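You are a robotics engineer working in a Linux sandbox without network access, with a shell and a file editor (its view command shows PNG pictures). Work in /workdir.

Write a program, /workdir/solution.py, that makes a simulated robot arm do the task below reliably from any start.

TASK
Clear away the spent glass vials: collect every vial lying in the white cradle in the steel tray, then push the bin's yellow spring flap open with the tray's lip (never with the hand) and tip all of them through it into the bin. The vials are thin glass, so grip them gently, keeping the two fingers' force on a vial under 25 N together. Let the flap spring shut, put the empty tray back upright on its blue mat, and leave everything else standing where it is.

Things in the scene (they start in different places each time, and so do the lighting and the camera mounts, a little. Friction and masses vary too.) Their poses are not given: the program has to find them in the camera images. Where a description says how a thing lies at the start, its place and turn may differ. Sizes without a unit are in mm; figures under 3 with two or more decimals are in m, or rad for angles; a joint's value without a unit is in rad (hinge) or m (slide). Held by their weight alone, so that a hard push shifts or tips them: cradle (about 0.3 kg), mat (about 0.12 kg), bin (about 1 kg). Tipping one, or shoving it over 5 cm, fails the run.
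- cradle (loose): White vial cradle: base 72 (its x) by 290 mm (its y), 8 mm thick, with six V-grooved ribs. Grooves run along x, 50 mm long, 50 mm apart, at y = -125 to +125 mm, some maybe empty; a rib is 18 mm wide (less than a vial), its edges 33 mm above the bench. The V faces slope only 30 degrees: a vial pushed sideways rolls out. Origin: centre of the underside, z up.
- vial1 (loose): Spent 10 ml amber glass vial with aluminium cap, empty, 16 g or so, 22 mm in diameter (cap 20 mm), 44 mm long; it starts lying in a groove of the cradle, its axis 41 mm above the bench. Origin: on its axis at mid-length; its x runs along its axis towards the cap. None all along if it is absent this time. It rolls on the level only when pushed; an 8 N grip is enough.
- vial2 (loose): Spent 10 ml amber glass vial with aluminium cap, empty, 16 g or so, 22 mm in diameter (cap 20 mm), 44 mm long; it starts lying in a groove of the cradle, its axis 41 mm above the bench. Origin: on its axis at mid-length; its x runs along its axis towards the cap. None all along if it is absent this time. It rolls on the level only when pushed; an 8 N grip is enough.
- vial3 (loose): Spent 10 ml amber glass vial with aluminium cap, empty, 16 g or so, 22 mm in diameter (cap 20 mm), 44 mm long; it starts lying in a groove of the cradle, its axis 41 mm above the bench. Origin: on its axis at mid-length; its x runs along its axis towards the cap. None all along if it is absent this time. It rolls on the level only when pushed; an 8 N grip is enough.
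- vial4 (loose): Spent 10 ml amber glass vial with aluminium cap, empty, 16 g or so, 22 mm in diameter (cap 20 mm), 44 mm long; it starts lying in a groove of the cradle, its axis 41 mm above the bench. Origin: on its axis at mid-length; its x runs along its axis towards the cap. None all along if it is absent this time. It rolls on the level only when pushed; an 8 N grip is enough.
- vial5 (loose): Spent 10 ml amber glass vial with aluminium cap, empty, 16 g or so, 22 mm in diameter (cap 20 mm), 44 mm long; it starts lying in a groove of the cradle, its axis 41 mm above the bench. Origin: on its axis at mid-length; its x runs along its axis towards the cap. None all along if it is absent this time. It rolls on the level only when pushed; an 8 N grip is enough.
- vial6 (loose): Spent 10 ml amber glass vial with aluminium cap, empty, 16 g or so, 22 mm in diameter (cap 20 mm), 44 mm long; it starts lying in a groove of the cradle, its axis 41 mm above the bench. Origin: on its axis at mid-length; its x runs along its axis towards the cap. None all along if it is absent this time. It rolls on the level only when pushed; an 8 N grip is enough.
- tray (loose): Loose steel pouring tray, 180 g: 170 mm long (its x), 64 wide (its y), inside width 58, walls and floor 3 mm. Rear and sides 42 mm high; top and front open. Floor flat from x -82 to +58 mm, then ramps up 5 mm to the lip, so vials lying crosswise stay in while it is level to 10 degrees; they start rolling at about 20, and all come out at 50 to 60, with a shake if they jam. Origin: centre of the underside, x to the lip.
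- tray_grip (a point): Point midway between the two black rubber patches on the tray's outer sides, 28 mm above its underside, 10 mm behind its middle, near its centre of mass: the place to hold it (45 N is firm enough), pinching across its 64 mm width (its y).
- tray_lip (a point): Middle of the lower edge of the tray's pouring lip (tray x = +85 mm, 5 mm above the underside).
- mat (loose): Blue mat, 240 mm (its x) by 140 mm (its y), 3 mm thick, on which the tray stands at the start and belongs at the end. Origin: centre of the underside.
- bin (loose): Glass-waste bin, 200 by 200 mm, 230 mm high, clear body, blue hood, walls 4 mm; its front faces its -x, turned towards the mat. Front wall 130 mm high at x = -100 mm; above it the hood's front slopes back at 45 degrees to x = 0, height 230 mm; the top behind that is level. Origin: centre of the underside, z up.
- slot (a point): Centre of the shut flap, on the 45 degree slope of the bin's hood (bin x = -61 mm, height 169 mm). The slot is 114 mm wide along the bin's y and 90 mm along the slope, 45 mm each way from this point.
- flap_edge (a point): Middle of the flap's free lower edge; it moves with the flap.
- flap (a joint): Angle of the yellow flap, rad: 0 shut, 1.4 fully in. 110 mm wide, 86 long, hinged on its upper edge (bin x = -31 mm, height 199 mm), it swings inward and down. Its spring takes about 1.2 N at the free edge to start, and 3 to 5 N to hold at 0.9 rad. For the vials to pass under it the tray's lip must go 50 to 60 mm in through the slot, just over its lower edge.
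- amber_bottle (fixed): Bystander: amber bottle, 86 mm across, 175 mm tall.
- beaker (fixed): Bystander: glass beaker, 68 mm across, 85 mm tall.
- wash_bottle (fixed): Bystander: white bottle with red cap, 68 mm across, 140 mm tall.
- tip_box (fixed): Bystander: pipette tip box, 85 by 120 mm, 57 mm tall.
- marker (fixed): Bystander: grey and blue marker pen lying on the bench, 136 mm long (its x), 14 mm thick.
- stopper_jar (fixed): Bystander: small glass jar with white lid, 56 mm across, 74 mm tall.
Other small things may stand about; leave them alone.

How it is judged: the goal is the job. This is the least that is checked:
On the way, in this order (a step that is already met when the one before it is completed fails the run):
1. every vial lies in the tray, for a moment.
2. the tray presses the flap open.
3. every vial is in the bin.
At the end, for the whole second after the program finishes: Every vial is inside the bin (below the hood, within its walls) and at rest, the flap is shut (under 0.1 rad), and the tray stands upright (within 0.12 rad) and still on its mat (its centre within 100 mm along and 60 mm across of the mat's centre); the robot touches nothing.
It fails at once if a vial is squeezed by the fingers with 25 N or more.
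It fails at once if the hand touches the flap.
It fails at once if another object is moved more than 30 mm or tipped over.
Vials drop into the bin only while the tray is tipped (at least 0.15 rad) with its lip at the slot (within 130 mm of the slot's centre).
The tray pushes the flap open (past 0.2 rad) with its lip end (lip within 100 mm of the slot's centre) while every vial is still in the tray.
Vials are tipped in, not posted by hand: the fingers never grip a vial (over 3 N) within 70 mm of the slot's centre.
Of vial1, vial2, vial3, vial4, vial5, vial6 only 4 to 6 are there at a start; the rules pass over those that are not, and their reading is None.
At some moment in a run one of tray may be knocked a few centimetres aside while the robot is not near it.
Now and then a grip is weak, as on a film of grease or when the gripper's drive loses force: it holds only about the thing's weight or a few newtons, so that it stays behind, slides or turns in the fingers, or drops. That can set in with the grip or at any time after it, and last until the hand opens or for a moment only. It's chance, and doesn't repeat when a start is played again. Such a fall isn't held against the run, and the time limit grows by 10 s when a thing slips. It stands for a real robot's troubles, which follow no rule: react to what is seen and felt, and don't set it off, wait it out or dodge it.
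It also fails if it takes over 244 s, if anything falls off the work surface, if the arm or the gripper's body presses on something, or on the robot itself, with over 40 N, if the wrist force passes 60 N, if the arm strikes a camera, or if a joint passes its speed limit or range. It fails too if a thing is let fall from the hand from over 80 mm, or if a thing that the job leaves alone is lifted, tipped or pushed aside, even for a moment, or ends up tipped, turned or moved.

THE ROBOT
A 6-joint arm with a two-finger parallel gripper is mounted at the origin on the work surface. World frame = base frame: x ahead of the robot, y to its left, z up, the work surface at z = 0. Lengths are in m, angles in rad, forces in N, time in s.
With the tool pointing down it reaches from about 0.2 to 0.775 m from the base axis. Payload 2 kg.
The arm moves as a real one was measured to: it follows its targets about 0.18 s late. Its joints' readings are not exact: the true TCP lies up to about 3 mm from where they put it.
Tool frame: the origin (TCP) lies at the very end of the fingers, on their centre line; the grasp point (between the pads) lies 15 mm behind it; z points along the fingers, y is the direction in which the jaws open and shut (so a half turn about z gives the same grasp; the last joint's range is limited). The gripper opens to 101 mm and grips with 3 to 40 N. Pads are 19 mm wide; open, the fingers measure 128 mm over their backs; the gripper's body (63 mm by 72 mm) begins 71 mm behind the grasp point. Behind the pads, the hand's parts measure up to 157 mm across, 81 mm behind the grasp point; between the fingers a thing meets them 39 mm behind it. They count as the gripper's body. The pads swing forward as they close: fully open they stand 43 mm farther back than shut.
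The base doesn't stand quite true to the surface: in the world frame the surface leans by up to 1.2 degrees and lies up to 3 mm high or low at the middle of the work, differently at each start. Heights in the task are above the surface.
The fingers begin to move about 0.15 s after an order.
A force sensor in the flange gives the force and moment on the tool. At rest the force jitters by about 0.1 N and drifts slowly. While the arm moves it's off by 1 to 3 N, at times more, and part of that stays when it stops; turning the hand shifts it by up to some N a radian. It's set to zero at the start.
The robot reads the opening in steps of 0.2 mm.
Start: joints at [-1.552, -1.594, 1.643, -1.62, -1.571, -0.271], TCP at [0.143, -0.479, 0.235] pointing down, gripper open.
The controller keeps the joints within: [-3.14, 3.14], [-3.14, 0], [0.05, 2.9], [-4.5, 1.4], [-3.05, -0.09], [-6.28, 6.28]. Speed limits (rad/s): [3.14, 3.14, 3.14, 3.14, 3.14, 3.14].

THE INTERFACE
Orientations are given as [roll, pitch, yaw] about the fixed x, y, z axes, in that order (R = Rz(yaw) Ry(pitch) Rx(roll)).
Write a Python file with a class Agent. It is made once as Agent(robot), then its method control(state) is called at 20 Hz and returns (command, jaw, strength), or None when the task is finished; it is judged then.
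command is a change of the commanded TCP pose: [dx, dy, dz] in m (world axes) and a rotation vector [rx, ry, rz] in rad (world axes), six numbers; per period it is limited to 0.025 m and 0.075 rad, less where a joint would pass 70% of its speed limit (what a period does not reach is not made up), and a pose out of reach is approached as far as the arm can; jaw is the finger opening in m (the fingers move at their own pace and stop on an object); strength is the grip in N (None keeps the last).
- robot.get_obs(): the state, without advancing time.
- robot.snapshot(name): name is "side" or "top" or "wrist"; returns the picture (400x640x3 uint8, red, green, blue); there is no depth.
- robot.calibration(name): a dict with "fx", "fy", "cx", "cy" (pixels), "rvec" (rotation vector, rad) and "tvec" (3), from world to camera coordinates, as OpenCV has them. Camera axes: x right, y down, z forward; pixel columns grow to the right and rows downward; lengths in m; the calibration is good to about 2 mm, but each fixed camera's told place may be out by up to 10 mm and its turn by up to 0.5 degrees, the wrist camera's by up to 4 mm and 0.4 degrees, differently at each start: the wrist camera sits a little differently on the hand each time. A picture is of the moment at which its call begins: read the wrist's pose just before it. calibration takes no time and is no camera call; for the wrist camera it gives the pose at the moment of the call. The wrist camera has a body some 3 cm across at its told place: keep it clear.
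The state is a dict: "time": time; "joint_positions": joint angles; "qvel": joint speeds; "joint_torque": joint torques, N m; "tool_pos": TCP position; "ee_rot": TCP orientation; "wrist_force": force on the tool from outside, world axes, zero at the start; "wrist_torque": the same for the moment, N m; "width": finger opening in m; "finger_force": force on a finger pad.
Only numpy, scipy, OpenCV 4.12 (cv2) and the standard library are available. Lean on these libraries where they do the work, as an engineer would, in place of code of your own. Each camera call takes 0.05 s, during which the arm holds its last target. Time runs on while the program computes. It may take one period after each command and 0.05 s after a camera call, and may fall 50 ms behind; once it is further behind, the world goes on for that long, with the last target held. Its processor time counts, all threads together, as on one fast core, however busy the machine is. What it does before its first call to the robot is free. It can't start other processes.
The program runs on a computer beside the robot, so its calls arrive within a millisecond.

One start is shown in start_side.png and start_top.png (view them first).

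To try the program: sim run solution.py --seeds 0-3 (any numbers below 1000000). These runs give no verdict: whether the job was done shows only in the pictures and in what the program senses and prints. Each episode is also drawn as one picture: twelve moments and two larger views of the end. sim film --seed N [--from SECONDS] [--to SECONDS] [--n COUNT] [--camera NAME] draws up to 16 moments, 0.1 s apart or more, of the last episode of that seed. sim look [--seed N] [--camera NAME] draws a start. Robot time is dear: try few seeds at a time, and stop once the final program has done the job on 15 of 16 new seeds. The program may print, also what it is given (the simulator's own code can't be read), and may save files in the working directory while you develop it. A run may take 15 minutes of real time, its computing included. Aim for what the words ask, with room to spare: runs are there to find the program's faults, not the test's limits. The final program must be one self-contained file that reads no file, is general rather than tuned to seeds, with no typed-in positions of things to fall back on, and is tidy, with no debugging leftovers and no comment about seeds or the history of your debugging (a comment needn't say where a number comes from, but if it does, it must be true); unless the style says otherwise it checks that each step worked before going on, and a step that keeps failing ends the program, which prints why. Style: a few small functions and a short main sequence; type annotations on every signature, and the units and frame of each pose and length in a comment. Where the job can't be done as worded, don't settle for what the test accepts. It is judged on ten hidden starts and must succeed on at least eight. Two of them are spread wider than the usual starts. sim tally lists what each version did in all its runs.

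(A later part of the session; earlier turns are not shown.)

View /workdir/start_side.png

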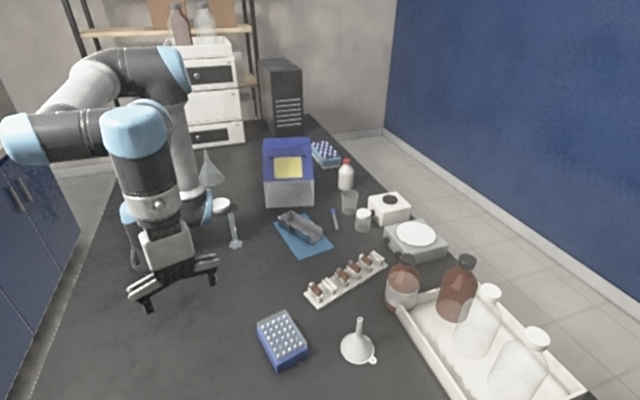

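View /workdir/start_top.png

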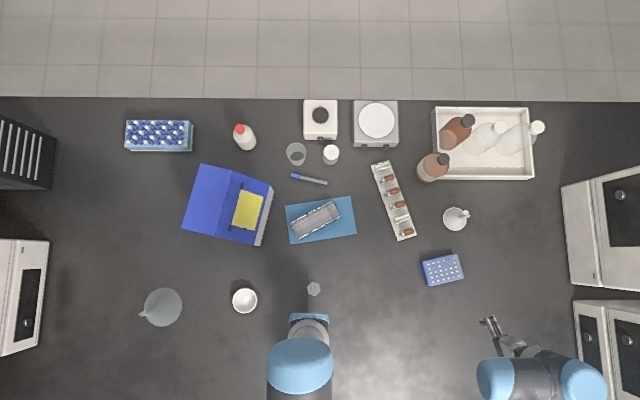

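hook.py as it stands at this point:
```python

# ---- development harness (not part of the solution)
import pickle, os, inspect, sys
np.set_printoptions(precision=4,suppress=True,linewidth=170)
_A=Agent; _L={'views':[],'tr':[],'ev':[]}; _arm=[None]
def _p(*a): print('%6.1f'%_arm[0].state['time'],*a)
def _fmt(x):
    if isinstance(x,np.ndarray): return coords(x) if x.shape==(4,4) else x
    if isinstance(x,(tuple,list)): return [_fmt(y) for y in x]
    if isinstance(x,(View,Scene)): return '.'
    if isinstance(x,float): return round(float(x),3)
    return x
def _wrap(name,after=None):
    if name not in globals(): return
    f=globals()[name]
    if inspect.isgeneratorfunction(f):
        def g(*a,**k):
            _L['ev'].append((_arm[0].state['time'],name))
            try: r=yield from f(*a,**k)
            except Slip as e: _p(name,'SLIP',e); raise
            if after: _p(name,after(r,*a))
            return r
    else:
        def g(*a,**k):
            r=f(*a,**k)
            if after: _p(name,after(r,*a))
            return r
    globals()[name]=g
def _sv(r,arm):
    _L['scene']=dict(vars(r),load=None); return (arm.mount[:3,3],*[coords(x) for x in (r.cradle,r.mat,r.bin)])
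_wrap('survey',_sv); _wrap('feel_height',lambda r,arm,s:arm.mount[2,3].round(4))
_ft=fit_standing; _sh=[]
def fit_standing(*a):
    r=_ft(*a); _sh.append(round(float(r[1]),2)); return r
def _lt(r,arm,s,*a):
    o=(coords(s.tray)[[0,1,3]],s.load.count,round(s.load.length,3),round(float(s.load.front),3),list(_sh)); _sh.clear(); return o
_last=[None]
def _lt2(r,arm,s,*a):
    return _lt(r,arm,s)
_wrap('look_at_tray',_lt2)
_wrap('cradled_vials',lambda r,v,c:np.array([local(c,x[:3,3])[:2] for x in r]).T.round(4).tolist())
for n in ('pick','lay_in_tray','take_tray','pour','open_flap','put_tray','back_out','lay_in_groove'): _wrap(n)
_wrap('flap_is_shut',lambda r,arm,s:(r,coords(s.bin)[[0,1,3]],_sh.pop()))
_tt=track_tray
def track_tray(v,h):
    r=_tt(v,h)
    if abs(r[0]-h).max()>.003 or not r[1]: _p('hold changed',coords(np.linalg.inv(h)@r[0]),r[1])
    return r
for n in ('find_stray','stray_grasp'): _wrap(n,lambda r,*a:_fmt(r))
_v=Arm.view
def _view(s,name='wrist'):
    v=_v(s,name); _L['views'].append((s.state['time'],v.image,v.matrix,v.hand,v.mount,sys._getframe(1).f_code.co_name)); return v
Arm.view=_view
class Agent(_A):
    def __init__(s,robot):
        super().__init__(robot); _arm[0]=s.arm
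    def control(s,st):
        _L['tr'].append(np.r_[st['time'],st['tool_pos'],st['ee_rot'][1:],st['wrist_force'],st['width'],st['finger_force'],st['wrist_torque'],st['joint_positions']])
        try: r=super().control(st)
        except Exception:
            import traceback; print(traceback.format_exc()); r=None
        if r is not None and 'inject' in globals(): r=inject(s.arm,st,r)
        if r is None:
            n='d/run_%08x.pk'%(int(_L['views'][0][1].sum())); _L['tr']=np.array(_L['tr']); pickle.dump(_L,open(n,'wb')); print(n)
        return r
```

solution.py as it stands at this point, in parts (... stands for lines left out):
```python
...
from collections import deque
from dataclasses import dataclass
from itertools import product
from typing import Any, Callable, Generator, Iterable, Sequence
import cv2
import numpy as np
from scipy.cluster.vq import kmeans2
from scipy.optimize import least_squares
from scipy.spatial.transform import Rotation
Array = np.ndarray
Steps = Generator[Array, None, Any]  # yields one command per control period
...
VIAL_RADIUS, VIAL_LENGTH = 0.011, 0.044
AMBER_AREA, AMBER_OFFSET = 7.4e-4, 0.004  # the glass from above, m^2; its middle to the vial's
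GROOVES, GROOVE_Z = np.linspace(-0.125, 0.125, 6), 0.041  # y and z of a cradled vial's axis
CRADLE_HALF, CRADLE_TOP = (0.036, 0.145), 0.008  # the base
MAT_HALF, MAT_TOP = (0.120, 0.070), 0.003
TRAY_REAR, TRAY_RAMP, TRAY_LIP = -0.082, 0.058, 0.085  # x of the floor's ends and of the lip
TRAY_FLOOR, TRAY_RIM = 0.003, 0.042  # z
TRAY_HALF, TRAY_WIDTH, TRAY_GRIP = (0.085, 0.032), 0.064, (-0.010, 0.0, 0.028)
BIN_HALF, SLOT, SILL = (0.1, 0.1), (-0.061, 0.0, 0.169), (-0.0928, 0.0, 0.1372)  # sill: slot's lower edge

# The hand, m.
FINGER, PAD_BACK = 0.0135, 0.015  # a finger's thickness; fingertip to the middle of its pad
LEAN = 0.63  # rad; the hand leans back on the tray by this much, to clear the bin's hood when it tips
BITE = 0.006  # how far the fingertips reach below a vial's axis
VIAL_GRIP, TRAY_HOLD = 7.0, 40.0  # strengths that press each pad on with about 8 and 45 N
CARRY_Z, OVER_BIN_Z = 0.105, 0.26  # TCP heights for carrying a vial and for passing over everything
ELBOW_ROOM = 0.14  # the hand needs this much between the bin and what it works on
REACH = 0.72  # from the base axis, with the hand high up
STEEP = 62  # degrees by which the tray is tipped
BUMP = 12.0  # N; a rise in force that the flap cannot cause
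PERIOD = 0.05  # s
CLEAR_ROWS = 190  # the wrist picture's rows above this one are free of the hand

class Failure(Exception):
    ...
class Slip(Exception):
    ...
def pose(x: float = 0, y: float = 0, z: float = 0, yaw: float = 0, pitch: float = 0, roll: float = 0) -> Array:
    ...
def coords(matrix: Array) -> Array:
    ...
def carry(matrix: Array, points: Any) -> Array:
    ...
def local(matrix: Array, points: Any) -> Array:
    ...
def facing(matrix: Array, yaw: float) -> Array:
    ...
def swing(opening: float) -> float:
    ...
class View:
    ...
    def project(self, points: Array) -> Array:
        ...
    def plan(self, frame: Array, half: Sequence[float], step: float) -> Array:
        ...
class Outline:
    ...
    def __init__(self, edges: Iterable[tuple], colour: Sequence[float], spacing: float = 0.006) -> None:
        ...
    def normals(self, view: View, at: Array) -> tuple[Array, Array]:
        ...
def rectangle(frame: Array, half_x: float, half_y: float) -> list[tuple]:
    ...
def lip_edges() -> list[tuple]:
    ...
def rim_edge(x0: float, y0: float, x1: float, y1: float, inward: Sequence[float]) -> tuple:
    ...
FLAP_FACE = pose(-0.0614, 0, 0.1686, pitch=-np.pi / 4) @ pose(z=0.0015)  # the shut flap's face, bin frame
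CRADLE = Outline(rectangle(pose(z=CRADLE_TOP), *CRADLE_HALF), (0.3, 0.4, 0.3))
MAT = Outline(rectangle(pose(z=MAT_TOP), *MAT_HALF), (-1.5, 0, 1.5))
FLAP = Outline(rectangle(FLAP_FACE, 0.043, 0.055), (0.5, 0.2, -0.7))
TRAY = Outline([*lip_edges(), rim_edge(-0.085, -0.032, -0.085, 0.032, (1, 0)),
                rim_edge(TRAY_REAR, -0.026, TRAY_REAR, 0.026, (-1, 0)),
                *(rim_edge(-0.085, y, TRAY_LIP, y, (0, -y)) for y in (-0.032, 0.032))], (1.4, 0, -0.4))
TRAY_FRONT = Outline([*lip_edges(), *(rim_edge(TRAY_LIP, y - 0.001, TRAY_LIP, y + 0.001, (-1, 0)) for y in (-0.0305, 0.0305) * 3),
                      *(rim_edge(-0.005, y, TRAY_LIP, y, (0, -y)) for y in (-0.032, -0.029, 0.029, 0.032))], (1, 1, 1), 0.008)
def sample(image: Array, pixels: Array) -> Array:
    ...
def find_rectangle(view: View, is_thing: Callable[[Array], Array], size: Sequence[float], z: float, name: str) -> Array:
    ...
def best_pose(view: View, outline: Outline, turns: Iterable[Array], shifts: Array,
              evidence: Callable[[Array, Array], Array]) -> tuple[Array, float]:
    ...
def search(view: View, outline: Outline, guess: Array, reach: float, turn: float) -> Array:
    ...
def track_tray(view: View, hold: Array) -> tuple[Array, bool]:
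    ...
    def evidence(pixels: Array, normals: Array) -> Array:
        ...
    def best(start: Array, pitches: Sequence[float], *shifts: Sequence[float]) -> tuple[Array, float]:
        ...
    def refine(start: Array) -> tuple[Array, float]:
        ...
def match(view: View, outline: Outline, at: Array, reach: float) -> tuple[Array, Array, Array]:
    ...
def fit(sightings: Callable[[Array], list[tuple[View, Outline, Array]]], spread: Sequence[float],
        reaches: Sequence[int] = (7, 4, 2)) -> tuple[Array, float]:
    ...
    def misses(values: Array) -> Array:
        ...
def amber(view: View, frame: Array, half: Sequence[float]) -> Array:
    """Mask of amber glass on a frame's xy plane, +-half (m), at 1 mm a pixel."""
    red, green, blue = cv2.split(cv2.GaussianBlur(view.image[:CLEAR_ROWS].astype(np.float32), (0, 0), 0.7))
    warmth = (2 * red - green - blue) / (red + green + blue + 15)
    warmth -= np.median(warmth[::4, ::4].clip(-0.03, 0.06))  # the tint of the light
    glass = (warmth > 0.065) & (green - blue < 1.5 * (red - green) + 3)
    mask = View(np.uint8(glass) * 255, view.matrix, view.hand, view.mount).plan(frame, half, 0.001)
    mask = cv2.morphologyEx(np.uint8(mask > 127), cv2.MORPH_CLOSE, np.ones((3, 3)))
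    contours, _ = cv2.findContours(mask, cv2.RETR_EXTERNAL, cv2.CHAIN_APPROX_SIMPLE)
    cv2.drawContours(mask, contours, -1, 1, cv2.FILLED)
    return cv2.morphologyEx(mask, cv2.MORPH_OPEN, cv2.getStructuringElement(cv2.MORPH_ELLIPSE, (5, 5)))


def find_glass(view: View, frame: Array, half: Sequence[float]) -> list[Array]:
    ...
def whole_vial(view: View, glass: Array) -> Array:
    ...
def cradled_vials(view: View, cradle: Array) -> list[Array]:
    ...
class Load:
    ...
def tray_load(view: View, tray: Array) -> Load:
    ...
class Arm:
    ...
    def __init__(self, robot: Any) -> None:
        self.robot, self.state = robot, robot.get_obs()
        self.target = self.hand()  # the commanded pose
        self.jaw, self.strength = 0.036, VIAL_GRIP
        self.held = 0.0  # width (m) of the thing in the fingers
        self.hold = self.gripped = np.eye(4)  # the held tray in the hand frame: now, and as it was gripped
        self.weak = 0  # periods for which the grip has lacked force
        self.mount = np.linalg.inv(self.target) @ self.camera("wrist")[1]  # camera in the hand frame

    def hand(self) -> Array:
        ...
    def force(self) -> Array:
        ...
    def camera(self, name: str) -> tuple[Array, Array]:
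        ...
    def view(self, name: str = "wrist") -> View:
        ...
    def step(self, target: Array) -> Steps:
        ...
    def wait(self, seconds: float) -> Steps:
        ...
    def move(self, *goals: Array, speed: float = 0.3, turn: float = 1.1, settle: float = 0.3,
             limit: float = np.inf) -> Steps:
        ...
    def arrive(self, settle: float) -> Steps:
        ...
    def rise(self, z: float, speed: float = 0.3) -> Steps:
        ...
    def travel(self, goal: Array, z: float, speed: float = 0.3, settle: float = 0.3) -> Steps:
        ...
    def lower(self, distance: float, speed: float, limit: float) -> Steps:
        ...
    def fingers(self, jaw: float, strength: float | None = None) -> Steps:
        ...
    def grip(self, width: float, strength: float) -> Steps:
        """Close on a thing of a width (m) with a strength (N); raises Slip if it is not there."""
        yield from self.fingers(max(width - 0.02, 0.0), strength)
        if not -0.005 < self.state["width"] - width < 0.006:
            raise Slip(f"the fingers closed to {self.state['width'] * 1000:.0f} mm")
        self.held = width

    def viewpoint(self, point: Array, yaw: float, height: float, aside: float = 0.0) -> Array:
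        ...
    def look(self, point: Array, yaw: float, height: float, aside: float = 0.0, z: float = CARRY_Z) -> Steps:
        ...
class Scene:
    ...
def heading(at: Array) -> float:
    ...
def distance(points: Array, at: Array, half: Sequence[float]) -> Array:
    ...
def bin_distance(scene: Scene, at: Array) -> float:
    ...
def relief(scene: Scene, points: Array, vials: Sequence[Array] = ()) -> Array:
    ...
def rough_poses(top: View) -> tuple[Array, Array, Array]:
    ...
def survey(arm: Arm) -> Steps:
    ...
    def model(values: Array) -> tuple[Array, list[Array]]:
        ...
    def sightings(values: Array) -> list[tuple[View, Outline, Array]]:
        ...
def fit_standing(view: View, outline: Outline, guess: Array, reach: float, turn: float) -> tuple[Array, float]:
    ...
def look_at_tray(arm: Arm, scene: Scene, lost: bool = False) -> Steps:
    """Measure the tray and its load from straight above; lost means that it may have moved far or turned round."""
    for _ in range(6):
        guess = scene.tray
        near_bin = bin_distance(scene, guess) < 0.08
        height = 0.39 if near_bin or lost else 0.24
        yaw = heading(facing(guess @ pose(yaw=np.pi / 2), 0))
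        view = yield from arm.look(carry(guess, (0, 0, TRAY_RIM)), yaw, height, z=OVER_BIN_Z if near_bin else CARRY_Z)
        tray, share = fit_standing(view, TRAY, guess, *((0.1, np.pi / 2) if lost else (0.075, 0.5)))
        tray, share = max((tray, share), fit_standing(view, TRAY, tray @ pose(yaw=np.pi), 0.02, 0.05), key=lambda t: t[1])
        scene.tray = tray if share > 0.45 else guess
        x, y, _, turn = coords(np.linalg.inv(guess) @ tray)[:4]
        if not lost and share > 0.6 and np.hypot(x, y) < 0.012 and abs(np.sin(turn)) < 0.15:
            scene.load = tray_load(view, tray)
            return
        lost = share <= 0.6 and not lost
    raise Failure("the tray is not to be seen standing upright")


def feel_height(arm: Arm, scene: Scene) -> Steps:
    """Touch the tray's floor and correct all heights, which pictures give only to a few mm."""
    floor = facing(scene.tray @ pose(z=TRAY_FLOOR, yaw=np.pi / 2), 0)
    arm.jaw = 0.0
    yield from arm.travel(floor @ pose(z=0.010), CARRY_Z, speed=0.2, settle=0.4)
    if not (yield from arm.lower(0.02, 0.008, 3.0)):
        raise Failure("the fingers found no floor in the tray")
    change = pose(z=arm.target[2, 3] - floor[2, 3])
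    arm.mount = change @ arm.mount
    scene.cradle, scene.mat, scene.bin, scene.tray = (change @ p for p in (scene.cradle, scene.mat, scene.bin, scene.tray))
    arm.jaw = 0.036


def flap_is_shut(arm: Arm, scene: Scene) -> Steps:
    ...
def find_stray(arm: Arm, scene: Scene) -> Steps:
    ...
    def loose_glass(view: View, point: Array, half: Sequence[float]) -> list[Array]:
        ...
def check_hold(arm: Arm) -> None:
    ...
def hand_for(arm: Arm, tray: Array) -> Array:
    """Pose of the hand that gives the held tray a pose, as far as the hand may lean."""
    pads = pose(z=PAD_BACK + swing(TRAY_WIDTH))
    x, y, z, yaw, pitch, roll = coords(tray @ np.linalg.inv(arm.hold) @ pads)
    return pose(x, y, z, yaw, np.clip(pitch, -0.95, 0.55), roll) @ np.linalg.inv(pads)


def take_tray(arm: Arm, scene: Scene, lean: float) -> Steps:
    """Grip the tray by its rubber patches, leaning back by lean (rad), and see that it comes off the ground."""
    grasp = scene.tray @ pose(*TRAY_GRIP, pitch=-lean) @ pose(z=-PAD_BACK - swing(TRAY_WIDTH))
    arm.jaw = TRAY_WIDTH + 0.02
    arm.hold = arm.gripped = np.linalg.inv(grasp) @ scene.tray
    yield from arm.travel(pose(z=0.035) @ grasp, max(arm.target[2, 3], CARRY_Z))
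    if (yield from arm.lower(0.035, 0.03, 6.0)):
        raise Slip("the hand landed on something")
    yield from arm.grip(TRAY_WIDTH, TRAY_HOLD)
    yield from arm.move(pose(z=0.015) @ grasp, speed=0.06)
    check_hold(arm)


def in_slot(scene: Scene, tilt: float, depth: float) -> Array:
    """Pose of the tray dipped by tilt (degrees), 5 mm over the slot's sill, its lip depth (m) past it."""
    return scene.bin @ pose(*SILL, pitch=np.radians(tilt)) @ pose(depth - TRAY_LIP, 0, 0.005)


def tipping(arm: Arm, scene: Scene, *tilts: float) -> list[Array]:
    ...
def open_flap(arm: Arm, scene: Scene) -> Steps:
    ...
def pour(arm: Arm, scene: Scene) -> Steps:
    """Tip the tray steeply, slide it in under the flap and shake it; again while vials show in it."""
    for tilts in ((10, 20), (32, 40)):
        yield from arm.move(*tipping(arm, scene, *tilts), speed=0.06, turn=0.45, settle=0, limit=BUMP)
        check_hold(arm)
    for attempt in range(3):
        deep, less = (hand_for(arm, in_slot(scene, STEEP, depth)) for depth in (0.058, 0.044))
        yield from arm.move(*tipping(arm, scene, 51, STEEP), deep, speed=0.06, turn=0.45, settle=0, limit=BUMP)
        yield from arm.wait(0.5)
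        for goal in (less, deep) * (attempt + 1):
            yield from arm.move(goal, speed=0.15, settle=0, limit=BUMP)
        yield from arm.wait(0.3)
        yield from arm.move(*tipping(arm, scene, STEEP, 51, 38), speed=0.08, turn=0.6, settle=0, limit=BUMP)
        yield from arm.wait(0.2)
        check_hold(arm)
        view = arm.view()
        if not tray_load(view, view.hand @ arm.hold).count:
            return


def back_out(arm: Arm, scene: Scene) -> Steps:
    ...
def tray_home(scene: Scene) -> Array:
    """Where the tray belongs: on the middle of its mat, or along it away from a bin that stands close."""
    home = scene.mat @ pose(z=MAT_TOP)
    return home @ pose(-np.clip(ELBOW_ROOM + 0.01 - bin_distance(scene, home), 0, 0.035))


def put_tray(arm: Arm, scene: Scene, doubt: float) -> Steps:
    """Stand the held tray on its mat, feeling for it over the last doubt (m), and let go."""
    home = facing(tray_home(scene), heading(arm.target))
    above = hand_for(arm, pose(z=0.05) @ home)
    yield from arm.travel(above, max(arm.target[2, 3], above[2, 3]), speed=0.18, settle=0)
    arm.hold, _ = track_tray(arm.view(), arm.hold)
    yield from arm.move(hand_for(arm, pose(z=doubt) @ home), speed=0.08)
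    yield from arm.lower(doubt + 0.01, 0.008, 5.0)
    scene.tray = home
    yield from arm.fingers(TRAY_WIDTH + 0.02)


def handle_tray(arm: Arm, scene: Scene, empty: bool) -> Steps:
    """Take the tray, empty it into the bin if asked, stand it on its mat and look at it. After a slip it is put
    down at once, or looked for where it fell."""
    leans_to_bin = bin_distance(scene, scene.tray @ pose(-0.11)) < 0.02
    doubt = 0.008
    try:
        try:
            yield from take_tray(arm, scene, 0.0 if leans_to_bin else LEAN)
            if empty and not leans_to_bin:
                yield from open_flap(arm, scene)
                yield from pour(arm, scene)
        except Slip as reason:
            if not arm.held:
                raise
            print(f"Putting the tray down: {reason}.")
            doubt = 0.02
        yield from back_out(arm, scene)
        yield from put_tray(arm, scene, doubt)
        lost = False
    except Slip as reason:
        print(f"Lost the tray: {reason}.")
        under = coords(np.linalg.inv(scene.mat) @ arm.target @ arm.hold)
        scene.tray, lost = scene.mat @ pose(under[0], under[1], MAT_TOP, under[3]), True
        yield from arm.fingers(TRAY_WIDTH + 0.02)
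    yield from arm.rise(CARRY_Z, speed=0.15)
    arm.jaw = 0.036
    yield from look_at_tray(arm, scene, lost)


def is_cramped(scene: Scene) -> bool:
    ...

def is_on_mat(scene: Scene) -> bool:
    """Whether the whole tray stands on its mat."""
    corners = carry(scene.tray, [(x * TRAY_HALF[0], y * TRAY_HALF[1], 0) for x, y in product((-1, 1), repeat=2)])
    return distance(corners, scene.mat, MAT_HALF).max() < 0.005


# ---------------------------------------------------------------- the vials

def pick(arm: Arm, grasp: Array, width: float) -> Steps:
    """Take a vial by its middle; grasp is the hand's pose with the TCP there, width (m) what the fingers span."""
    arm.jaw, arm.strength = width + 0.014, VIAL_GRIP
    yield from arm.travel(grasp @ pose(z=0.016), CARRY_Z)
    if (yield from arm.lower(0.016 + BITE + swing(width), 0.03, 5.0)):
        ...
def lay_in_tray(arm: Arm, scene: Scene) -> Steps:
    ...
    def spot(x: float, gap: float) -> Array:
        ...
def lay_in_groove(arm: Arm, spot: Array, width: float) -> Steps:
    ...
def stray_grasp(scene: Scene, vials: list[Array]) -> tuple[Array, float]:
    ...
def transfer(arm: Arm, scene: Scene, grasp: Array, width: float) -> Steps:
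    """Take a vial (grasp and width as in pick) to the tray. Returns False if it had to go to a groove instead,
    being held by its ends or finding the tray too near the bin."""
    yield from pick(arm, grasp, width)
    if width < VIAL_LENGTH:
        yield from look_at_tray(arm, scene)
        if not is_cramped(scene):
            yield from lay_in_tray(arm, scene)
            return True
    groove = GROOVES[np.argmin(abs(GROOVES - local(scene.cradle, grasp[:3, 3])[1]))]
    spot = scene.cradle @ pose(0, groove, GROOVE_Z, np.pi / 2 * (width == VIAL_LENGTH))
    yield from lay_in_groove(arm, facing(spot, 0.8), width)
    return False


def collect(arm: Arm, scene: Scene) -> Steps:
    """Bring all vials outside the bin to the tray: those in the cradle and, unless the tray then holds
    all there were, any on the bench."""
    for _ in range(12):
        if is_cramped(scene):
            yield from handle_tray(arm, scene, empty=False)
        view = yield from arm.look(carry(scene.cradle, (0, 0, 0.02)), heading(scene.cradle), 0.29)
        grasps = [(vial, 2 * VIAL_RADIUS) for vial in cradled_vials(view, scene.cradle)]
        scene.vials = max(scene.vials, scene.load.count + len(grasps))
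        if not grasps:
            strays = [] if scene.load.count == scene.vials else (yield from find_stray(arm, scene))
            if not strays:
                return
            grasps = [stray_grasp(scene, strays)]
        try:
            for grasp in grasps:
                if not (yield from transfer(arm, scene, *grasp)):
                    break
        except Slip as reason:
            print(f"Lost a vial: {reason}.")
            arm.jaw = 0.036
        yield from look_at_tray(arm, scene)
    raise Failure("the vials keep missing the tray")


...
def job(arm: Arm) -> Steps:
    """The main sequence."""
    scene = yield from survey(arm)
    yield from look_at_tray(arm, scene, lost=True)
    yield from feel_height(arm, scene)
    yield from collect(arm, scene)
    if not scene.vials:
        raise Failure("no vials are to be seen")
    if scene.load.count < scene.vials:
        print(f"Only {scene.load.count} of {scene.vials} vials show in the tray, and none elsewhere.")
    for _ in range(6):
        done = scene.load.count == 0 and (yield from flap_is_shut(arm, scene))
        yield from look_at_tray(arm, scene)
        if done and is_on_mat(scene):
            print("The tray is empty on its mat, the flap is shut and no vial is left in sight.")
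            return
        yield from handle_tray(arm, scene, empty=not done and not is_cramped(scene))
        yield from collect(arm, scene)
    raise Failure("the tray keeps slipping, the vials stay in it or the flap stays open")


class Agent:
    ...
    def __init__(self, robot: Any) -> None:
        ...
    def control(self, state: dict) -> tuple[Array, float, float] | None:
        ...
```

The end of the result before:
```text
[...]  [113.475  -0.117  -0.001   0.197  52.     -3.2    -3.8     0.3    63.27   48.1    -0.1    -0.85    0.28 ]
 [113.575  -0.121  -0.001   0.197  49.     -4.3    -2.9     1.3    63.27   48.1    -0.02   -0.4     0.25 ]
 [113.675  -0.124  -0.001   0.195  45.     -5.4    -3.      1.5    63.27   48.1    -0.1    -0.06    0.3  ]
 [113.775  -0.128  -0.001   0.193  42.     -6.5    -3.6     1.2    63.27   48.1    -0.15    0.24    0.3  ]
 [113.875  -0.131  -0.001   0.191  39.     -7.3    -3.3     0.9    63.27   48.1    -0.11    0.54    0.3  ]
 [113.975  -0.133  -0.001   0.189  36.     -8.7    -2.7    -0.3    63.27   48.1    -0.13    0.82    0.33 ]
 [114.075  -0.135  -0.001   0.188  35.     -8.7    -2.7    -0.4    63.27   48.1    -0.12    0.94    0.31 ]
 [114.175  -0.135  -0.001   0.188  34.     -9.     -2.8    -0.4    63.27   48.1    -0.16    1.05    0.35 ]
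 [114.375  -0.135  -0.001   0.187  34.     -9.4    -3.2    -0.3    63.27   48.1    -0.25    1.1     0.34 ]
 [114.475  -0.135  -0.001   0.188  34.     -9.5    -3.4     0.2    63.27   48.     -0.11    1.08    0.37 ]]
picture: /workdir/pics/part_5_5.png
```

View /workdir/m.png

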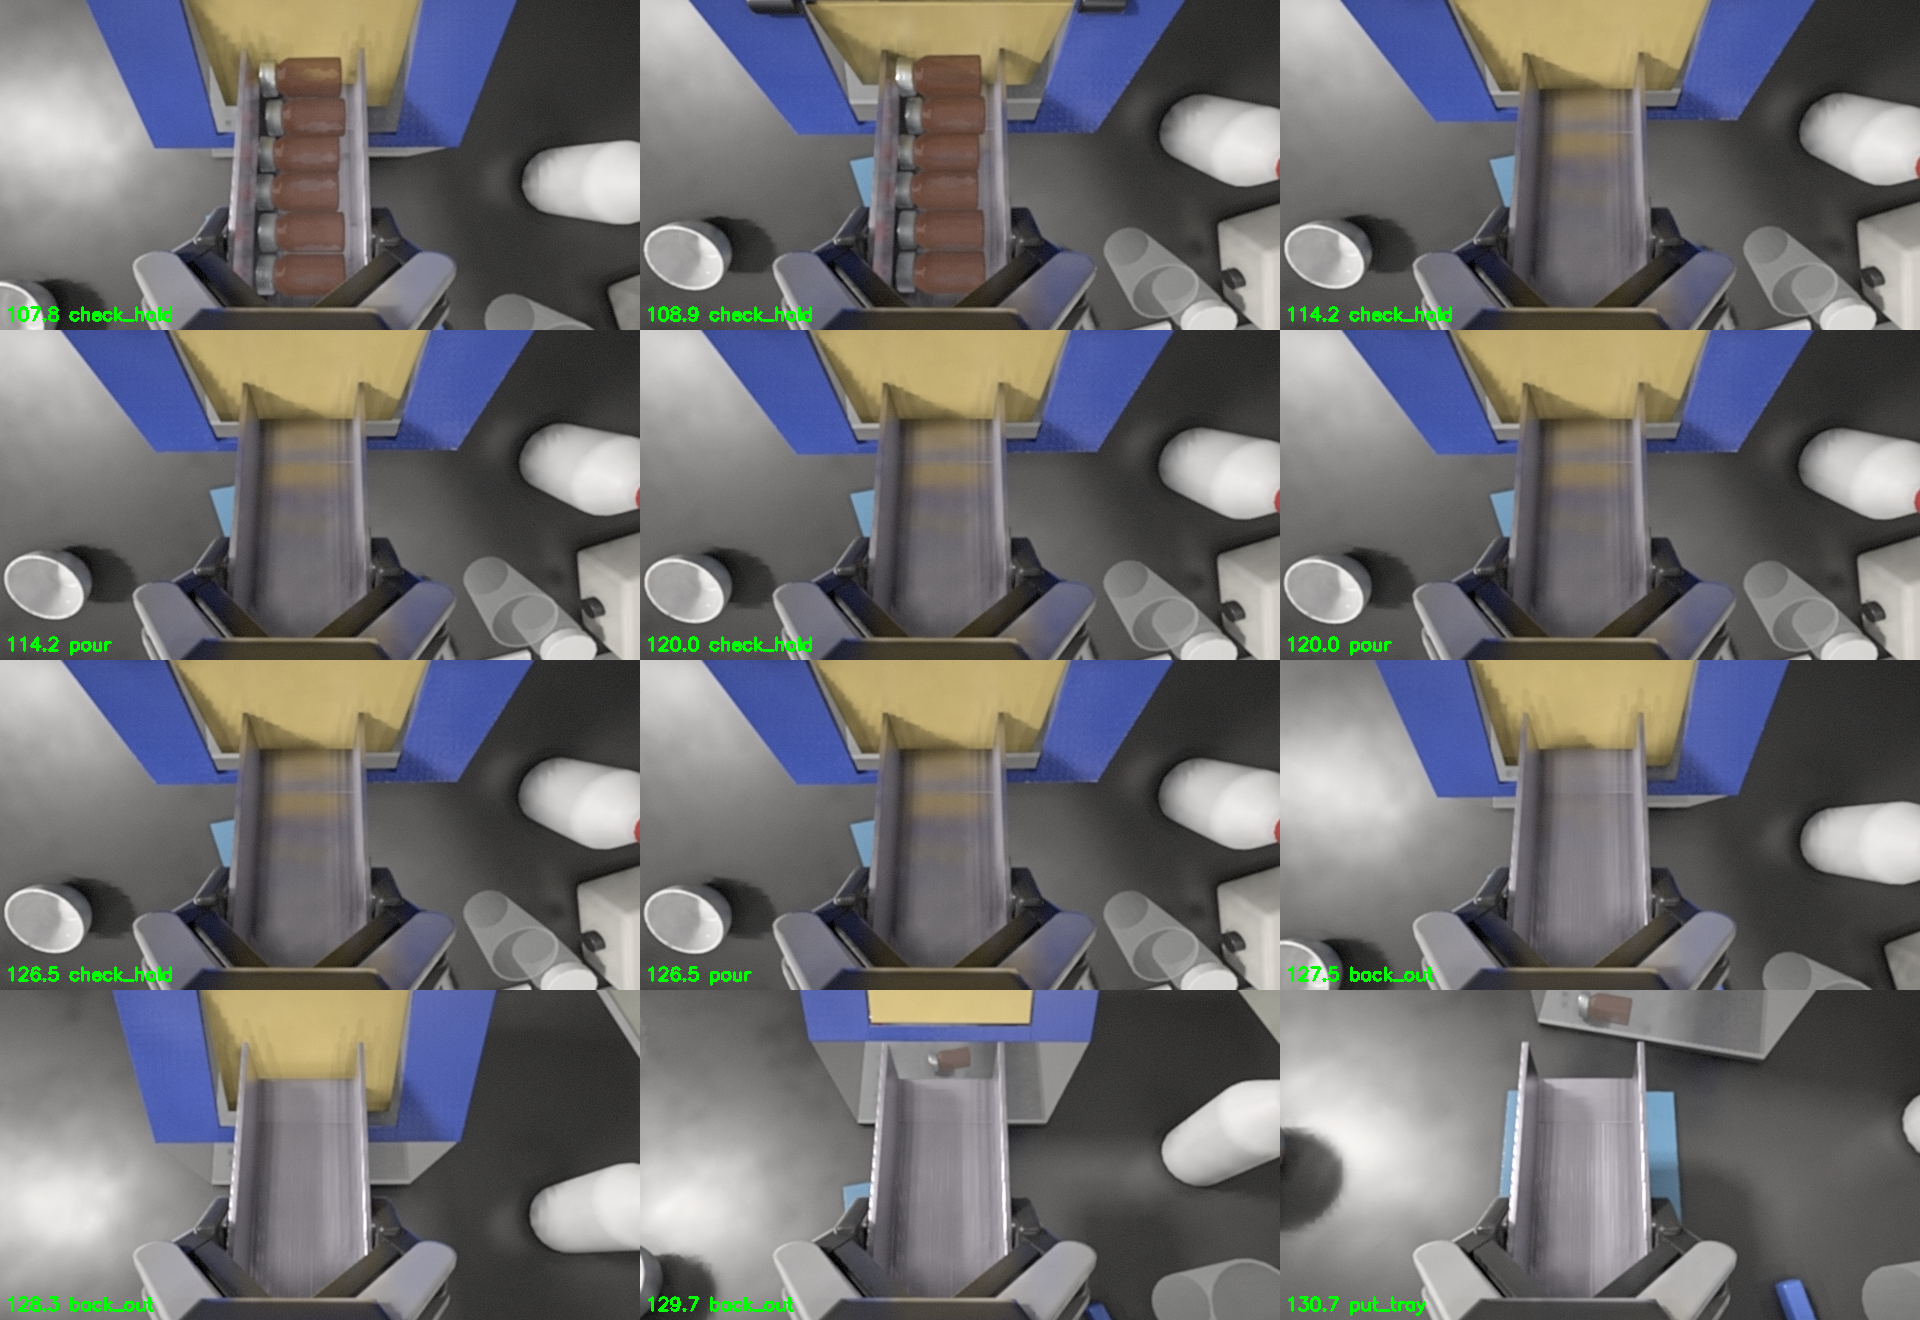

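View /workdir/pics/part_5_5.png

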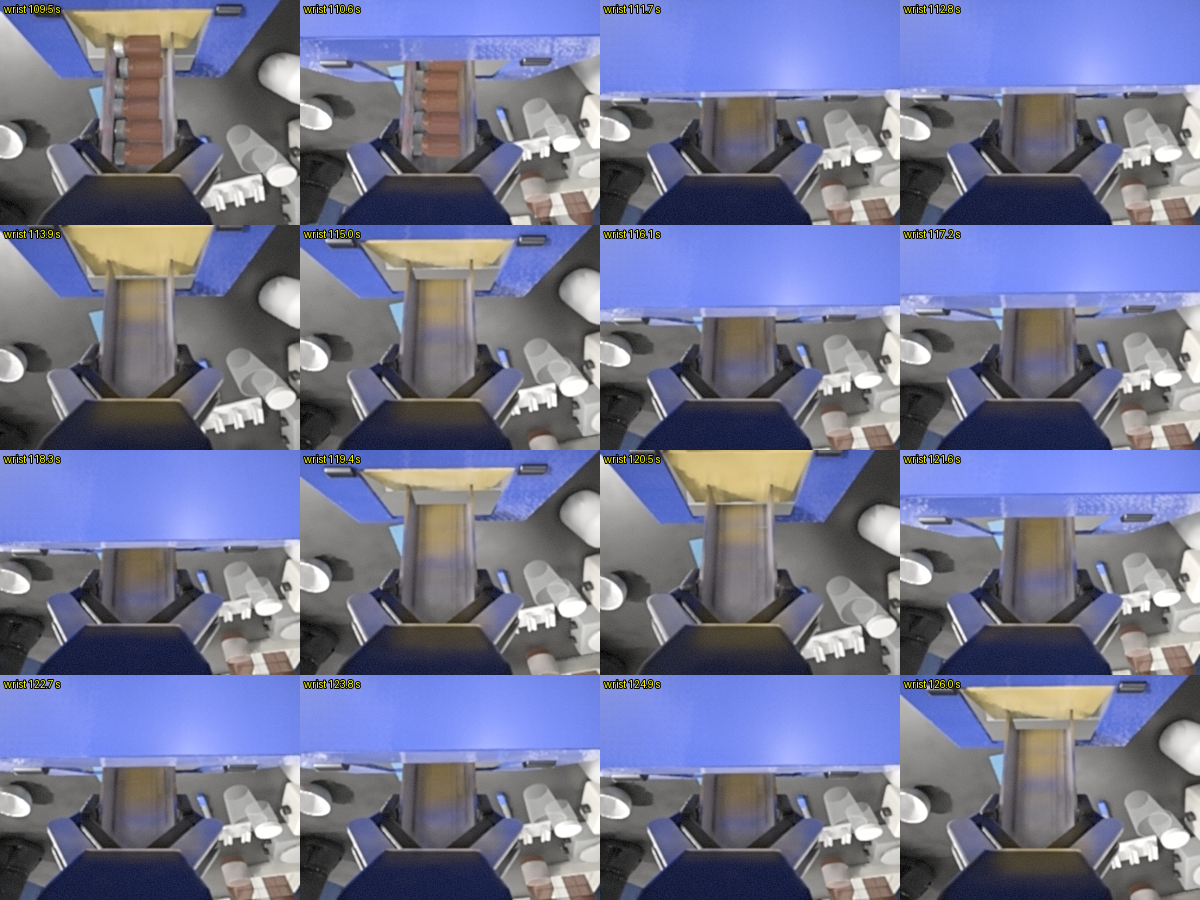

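```bash
cd /workdir; cat > t8.py <<'E'
from solution import *
import pickle,glob
I=[]
for f in sorted(glob.glob('d/run_*.pk')+glob.glob('old/run_*.pk')):
    L=pickle.load(open(f,'rb'))
    for v in [L['views'][3]]+[v for v in L['views'] if v[5]=='pour'][:1]:
        r,g,b=cv2.split(cv2.GaussianBlur(v[1][:190].astype(np.float32),(0,0),.7)); w=(2*r-g-b)/(r+g+b+15); t=np.median(w[::4,::4].clip(-.03,.06)); m=w-t>.065
        m[:,:200]=0; m[:,400:]=0
        if v[5]=='pour': m[:95]=0; m[:,:265]=0; m[:,345:]=0
        h=((g-b)/(r-g+1e-3))[m]
        print(f,v[5],'tint %.3f'%t,m.sum(),np.percentile(h,[2,10,50,90,98]).round(2) if m.any() else '',np.percentile(w[m]-t,[10,50,90]).round(2) if m.any() else '')
E
python3 t8.py
```

```text
d/run_052f3357.pk look tint 0.011 3665 [0.34 0.36 0.38 0.41 0.44] [0.08 0.12 0.17]
d/run_052f3357.pk pour tint 0.010 4070 [0.57 0.87 1.53 1.86 2.03] [0.08 0.12 0.16]
d/run_053a88f7.pk look tint 0.010 4349 [0.35 0.37 0.39 0.44 0.5 ] [0.1  0.16 0.22]
d/run_054c400f.pk look tint 0.000 2576 [0.29 0.32 0.34 0.37 0.39] [0.08 0.13 0.17]
d/run_054c400f.pk pour tint -0.000 6022 [1.01 1.78 2.23 2.42 2.48] [0.1  0.15 0.18]
old/run_052f3357.pk look tint 0.011 3659 [0.34 0.35 0.38 0.41 0.44] [0.08 0.12 0.17]
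old/run_053a88f7.pk look tint 0.010 4351 [0.35 0.37 0.39 0.44 0.49] [0.1  0.16 0.22]
old/run_05813174.pk look tint 0.002 3978 [0.35 0.37 0.4  0.48 0.56] [0.09 0.14 0.18]
old/run_0586cb7a.pk look tint -0.002 4233 [0.26 0.29 0.32 0.34 0.35] [0.1  0.15 0.19]
old/run_05aa3a9e.pk look tint 0.008 3951 [0.35 0.36 0.38 0.4  0.42] [0.08 0.12 0.17]
```

```bash
cd /workdir; python3 - <<'E'
s=open('solution.py').read()
def cut(a,b,new):
    global s
    i=s.index(a); j=s.index(b,i) if b else len(s); s=s[:i]+new+s[j:]
def rep(a,b):
    global s
    assert s.count(a)==1,(a,s.count(a)); s=s.replace(a,b)
rep("1.5 * (red - green) + 3)","0.75 * (red - green) + 2)  # not the flap's yellow")
rep("if not -0.005 < self.state[\"width\"] - width < 0.006:","if abs(self.state[\"width\"] - width) > min(0.005, 0.6 * width):")
rep('''def take_tray(arm: Arm, scene: Scene, lean: float) -> Steps:
    """Grip the tray by its rubber patches, leaning back by lean (rad), and see that it comes off the ground."""
    grasp = scene.tray @ pose(*TRAY_GRIP, pitch=-lean)''','''def take_tray(arm: Arm, scene: Scene) -> Steps:
    """Grip the tray by its rubber patches and see that it comes off the mat."""
    grasp = scene.tray @ pose(*TRAY_GRIP, pitch=-LEAN)''')
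s=s.replace("TRAY_WIDTH + 0.02","TRAY_WIDTH + 0.016")
rep('''5 mm over the slot's sill, its lip depth (m) past it."""
    return scene.bin @ pose(*SILL, pitch=np.radians(tilt)) @ pose(depth - TRAY_LIP, 0, 0.005)''','''just over the slot's sill, its lip depth (m) past it."""
    gap = np.interp(tilt, (30, STEEP), (0.005, 0.0035))
    return scene.bin @ pose(*SILL, pitch=np.radians(tilt)) @ pose(depth - TRAY_LIP, 0, gap)''')
rep('''    for tilts in ((10, 20), (32, 40)):
        yield from arm.move(*tipping(arm, scene, *tilts), speed=0.06, turn=0.45, settle=0, limit=BUMP)''','''    for tilts, turn in (((10, 20), 0.2), ((32, 40), 0.45)):  # slowly while the vials roll to the lip
        yield from arm.move(*tipping(arm, scene, *tilts), speed=0.06, turn=turn, settle=0, limit=BUMP)''')
rep("np.clip(ELBOW_ROOM + 0.01 - bin_distance(scene, home), 0, 0.035)","np.clip(LEAN_ROOM + 0.012 - bin_distance(scene, home), 0, 0.03)")
rep("ELBOW_ROOM = 0.14  # the hand needs this much between the bin and what it works on","HAND_ROOM, LEAN_ROOM = 0.14, 0.178  # what the upright and the leaning hand need between their work and the bin")
s=s.replace("ELBOW_ROOM","HAND_ROOM")
cut("def handle_tray(","# ---------------------------------------------------------------- the vials",'''def empty_tray(arm: Arm, scene: Scene) -> Steps:
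    """Take the tray, empty it into the bin, stand it on its mat and look at it. After a slip it is put down
    at once, or looked for where it fell."""
    doubt, lost = 0.008, False
    try:
        try:
            yield from take_tray(arm, scene)
            yield from open_flap(arm, scene)
            yield from pour(arm, scene)
        except Slip as reason:
            if not arm.held:
                raise
            print(f"Putting the tray down: {reason}.")
            doubt = 0.02
        yield from back_out(arm, scene)
        yield from put_tray(arm, scene, doubt)
    except Slip as reason:
        print(f"Lost the tray: {reason}.")
        x, y, _, yaw = coords(np.linalg.inv(scene.mat) @ arm.target @ arm.hold)[:4]
        scene.tray, lost = scene.mat @ pose(x, y, MAT_TOP, yaw), True
        yield from arm.fingers(TRAY_WIDTH + 0.016)
    yield from arm.rise(CARRY_Z, speed=0.15)
    arm.jaw = IDLE_JAW
    yield from look_at_tray(arm, scene, lost)


def is_cramped(scene: Scene, room: float) -> bool:
    """Whether the tray is less than room (m) from the bin, and nearer to it than it need be."""
    return bin_distance(scene, scene.tray) < min(room, bin_distance(scene, tray_home(scene)) - 0.012)


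def is_centred(scene: Scene) -> bool:
    """Whether the tray stands well inside its mat, where the open hand has room beside it."""
    lip, middle, rear = local(scene.mat, carry(scene.tray, [(0.085, 0, 0), (0, 0, 0), (-0.085, 0, 0)]))
    return (max(abs(lip[0]), abs(rear[0])) < MAT_HALF[0] + 0.005 and max(abs(lip[1]), abs(rear[1])) < 0.04
            and abs(middle[1]) < 0.018 and not is_cramped(scene, LEAN_ROOM))


def slide_tray(arm: Arm, scene: Scene) -> Steps:
    """Draw the tray home by the top of its nearer side wall, so that the hand stays clear of whatever
    the tray has been knocked against."""
    home = facing(tray_home(scene), heading(scene.tray))
    side = np.copysign(0.0305, local(scene.tray, home[:3, 3])[1])
    grasp = facing(scene.tray @ pose(TRAY_GRIP[0], side, 0.03), heading(scene.bin) + np.pi)
    hold = np.linalg.inv(scene.tray) @ grasp
    arm.jaw = 0.018
    yield from arm.travel(pose(z=0.022) @ grasp, max(arm.target[2, 3], CARRY_Z))
    if (yield from arm.lower(0.022, 0.03, 5.0)):
        raise Slip("the fingers landed on something")
    yield from arm.grip(0.003, VIAL_GRIP)
    shifted = pose(*home[:3, 3] - scene.tray[:3, 3]) @ grasp
    yield from arm.move(*(pose(z=0.002) @ p for p in (grasp, shifted, home @ hold)), home @ hold,
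                        speed=0.05, turn=0.5, settle=0.2, limit=BUMP)
    scene.tray = home


def centre_tray(arm: Arm, scene: Scene) -> Steps:
    """Look at the tray, and slide it back to the middle of its mat if it has strayed."""
    lost = False
    for _ in range(4):
        yield from look_at_tray(arm, scene, lost)
        if is_centred(scene):
            return
        try:
            yield from slide_tray(arm, scene)
        except Slip as reason:
            print(f"Could not slide the tray: {reason}.")
            lost = True
        yield from arm.fingers(0.014)
    raise Failure("the tray will not go back on its mat")


''')
rep("if not is_cramped(scene):\n            yield from lay_in_tray","if not is_cramped(scene, HAND_ROOM):\n            yield from lay_in_tray")
rep('''        if is_cramped(scene):
            yield from handle_tray(arm, scene, empty=False)''','''        if is_cramped(scene, HAND_ROOM):
            yield from centre_tray(arm, scene)''')
cut("    for _ in range(6):\n        done","class Agent",'''    for _ in range(5):
        done = scene.load.count == 0 and (yield from flap_is_shut(arm, scene))
        yield from centre_tray(arm, scene)
        if done:
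            print("The tray is empty on its mat, the flap is shut and no vial is left in sight.")
            return
        yield from empty_tray(arm, scene)
        if scene.load.count != scene.vials:
            yield from collect(arm, scene)
    raise Failure("the tray keeps slipping, the vials stay in it or the flap stays open")


''')
s=s.replace("arm.jaw = 0.036","arm.jaw = IDLE_JAW").replace("self.jaw, self.strength = 0.036,","self.jaw, self.strength = IDLE_JAW,")
rep("LEAN = 0.63","IDLE_JAW = 0.036  # an opening at which the hand is slim\nLEAN = 0.63")
open('solution.py','w').write(s)
h=open('hook.py').read()
h=h.replace("'pour',","'pour','slide_tray',",1)
h=h.replace("            if after: _p(name,after(r,*a))\n            return r\n    else","            if after:\n                o=after(r,*a)\n                if o is not None: _p(name,o)\n            return r\n    else")
h=h.replace("    return _lt(r,arm,s)\n","""    o=_lt(r,arm,s); l=_last[0]; _last[0]=o
    if l is not None and abs(l[0]-o[0]).max()<.003 and o[1]-l[1] in(0,1) and o[4][-2]>.8 and o[4][-2]-o[4][-1]>.1: return None
    return o
""")
h=h.replace("return (arm.mount[:3,3],*[coords(x) for x in (r.cradle,r.mat,r.bin)])","return (arm.mount[:3,3],*[coords(x)[[0,1,3]].round(3) for x in (r.cradle,r.mat,r.bin)])")
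h=h.replace("abs(r[0]-h).max()>.003","abs(r[0]-h).max()>.031")
h=h.replace("_wrap('feel_height',lambda r,arm,s:arm.mount[2,3].round(4))","_wrap('feel_height')")
h=h.replace("(r,coords(s.bin)[[0,1,3]],_sh.pop())","(r,'bin moved',local(_L['scene']['bin'],s.bin[:3,3])[:2],_sh.pop())")
h=h.replace("print(n)","print(n,'max pad force on vial',max([t[10] for t in _L['tr'] if .01<t[9]<.05],default=0).round(1))")
open('hook.py','w').write(h)
E
rm -f old/*; mv d/run_* old/; cat solution.py hook.py > dev.py; sim run dev.py --seeds 18; sim run dev.py --seeds 20-23
```

```text
seed 18: ran (152.78 s, 3.53 s of it while the program computed)
  peaks (forces smoothed over 0.04 s; joint_speed as a share of its limit): {'wrist_N': 9.89, 'joint_speed': 0.63}
  printed:
      14.5 survey (array([ 0.0853, -0.009 ,  0.1687]), array([ 0.514, -0.265,  0.909]), array([0.568, 0.071, 1.607]), array([0.49 , 0.46 , 1.297]))
      17.3 look_at_tray (array([0.5655, 0.0886, 1.8578]), 0, 0.0, -0.082, [1.0, 0.8, 0.94, 0.59])
      22.5 cradled_vials [[0.0, -0.0015, 0.0, 0.0, -0.0035, 0.0], [-0.125, -0.075, -0.025, 0.025, 0.075, 0.125]]
      30.9 look_at_tray (array([0.6244, 0.0918, 1.816 ]), 0, 0.0, -0.082, [0.32, 0.29, 0.9, 0.62, 0.92, 0.58])
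      70.3 look_at_tray (array([0.6245, 0.0919, 1.8118]), 4, 0.09, 0.028, [0.95, 0.72])
      87.3 cradled_vials []
      98.0 look_at_tray (array([0.5665, 0.0711, 1.6076]), 6, 0.133, 0.063, [0.93, 0.68])
     134.2 look_at_tray (array([0.5667, 0.0725, 1.6094]), 0, 0.0, -0.082, [0.95, 0.69])
     136.2 cradled_vials []
     148.5 find_stray []
     149.5 flap_is_shut (np.True_, 'bin moved', array([0.0075, 0.0005]), 1.0)
    The tray is empty on its mat, the flap is shut and no vial is left in sight.
    d/run_053a88f7.pk max pad force on vial 9.2
seed 18 drawn, picture: /workdir/pics/film_11_18.png
1 run
seed 20: ran (118.16 s, 1.81 s of it while the program computed)
  peaks (forces smoothed over 0.04 s; joint_speed as a share of its limit): {'wrist_N': 14.71, 'joint_speed': 0.55}
  printed:
      14.4 survey (array([ 0.0833, -0.0105,  0.1699]), array([ 0.577, -0.29 ,  1.798]), array([0.457, 0.067, 1.645]), array([0.512, 0.335, 1.5  ]))
      17.0 look_at_tray (array([0.4659, 0.0649, 1.6186]), 0, 0.0, -0.082, [1.0, 0.78, 0.95, 0.71])
      22.5 cradled_vials [[0.0, -0.0015, 0.0, 0.0], [-0.075, -0.025, 0.075, 0.125]]
      67.1 cradled_vials []
      76.8 look_at_tray (array([0.458 , 0.05  , 1.6458]), 4, 0.088, 0.026, [0.95, 0.7])
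     104.8 look_at_tray (array([0.4573, 0.0485, 1.647 ]), 0, 0.0, -0.082, [0.96, 0.71])
     107.0 cradled_vials []
     113.7 find_stray []
     114.7 flap_is_shut (np.True_, 'bin moved', array([ 0.0074, -0.0005]), 1.0)
    The tray is empty on its mat, the flap is shut and no vial is left in sight.
    d/run_056a0f4a.pk max pad force on vial 8.7
seed 21: ran (123.07 s, 1.82 s of it while the program computed)
  peaks (forces smoothed over 0.04 s; joint_speed as a share of its limit): {'wrist_N': 18.09, 'joint_speed': 0.51}
  printed:
      14.4 survey (array([ 0.082 , -0.01  ,  0.1693]), array([ 0.549, -0.129,  1.807]), array([0.417, 0.123, 1.491]), array([0.479, 0.431, 1.451]))
      17.2 look_at_tray (array([0.4276, 0.114 , 1.3549]), 0, 0.0, -0.082, [0.99, 0.78, 0.86, 0.62])
      22.9 cradled_vials [[0.0, -0.0, 0.0, -0.0005], [-0.125, -0.075, -0.025, 0.075]]
      40.0 look_at_tray (array([0.392 , 0.0637, 1.3276]), 1, 0.023, 0.023, [0.96, 0.7, 0.92, 0.66])
      71.1 cradled_vials []
      82.2 look_at_tray (array([0.4174, 0.1233, 1.4918]), 4, 0.09, 0.026, [0.89, 0.68])
     110.6 look_at_tray (array([0.4168, 0.1239, 1.4895]), 0, 0.0, -0.082, [0.9, 0.71])
     113.0 cradled_vials []
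     118.5 find_stray []
     119.6 flap_is_shut (np.True_, 'bin moved', array([ 0.0064, -0.0003]), 1.0)
    The tray is empty on its mat, the flap is shut and no vial is left in sight.
    d/run_052b62a8.pk max pad force on vial 9.1
seed 22: ran (146.08 s, 1.73 s of it while the program computed)
  peaks (forces smoothed over 0.04 s; joint_speed as a share of its limit): {'wrist_N': 13.7, 'joint_speed': 0.6}
  printed:
      14.3 survey (array([ 0.0847, -0.0106,  0.1725]), array([ 0.467, -0.293,  1.767]), array([0.499, 0.099, 1.663]), array([0.483, 0.407, 1.461]))
      17.0 look_at_tray (array([0.5018, 0.1037, 1.719 ]), 0, 0.0, -0.082, [1.0, 0.78, 0.95, 0.7])
      22.5 cradled_vials [[-0.001, -0.0035, -0.0005, -0.0015, -0.001, -0.0], [-0.125, -0.075, -0.025, 0.025, 0.075, 0.125]]
      78.0 pick SLIP it left the fingers
    Lost a vial: it left the fingers.
      82.4 cradled_vials [[-0.0], [0.125]]
      95.1 cradled_vials []
     125.7 look_at_tray (array([0.4977, 0.0997, 1.6684]), 0, 0.0, -0.082, [0.94, 0.7])
     128.0 cradled_vials []
     141.4 find_stray []
     142.7 flap_is_shut (np.True_, 'bin moved', array([0.0043, 0.    ]), 1.0)
    The tray is empty on its mat, the flap is shut and no vial is left in sight.
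    d/run_05465449.pk max pad force on vial 8.9
seed 23: ran (142.55 s, 2.6 s of it while the program computed)
  peaks (forces smoothed over 0.04 s; joint_speed as a share of its limit): {'wrist_N': 20.14, 'joint_speed': 0.55}
  printed:
      14.5 survey (array([ 0.0827, -0.009 ,  0.1668]), array([ 0.573, -0.108,  1.552]), array([0.394, 0.159, 1.545]), array([0.601, 0.381, 1.574]))
      17.1 look_at_tray (array([0.4051, 0.1519, 1.6897]), 0, 0.0, -0.082, [1.0, 0.8, 0.94, 0.71])
      21.9 cradled_vials [[0.0, 0.0, -0.003, -0.0005, -0.0035, 0.0], [-0.125, -0.075, -0.025, 0.025, 0.075, 0.125]]
      39.3 look_at_tray (array([0.3565, 0.1508, 1.6939]), 1, 0.022, -0.017, [0.56, 0.45, 1.0, 0.8, 0.94, 0.66])
      87.6 cradled_vials []
      97.8 look_at_tray (array([0.3931, 0.1306, 1.5508]), 6, 0.134, 0.05, [0.94, 0.69])
     128.1 look_at_tray (array([0.3927, 0.1332, 1.5436]), 0, 0.0, -0.082, [0.94, 0.69])
     130.1 cradled_vials []
     138.1 find_stray []
     139.1 flap_is_shut (np.True_, 'bin moved', array([ 0.0051, -0.0004]), 1.0)
    The tray is empty on its mat, the flap is shut and no vial is left in sight.
    d/run_0561bafd.pk max pad force on vial 8.8
seed 20 drawn, picture: /workdir/pics/film_15_20.png
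seed 21 drawn, picture: /workdir/pics/film_15_21.png
seed 22 drawn, picture: /workdir/pics/film_15_22.png
seed 23 drawn, picture: /workdir/pics/film_15_23.png
4 run
```

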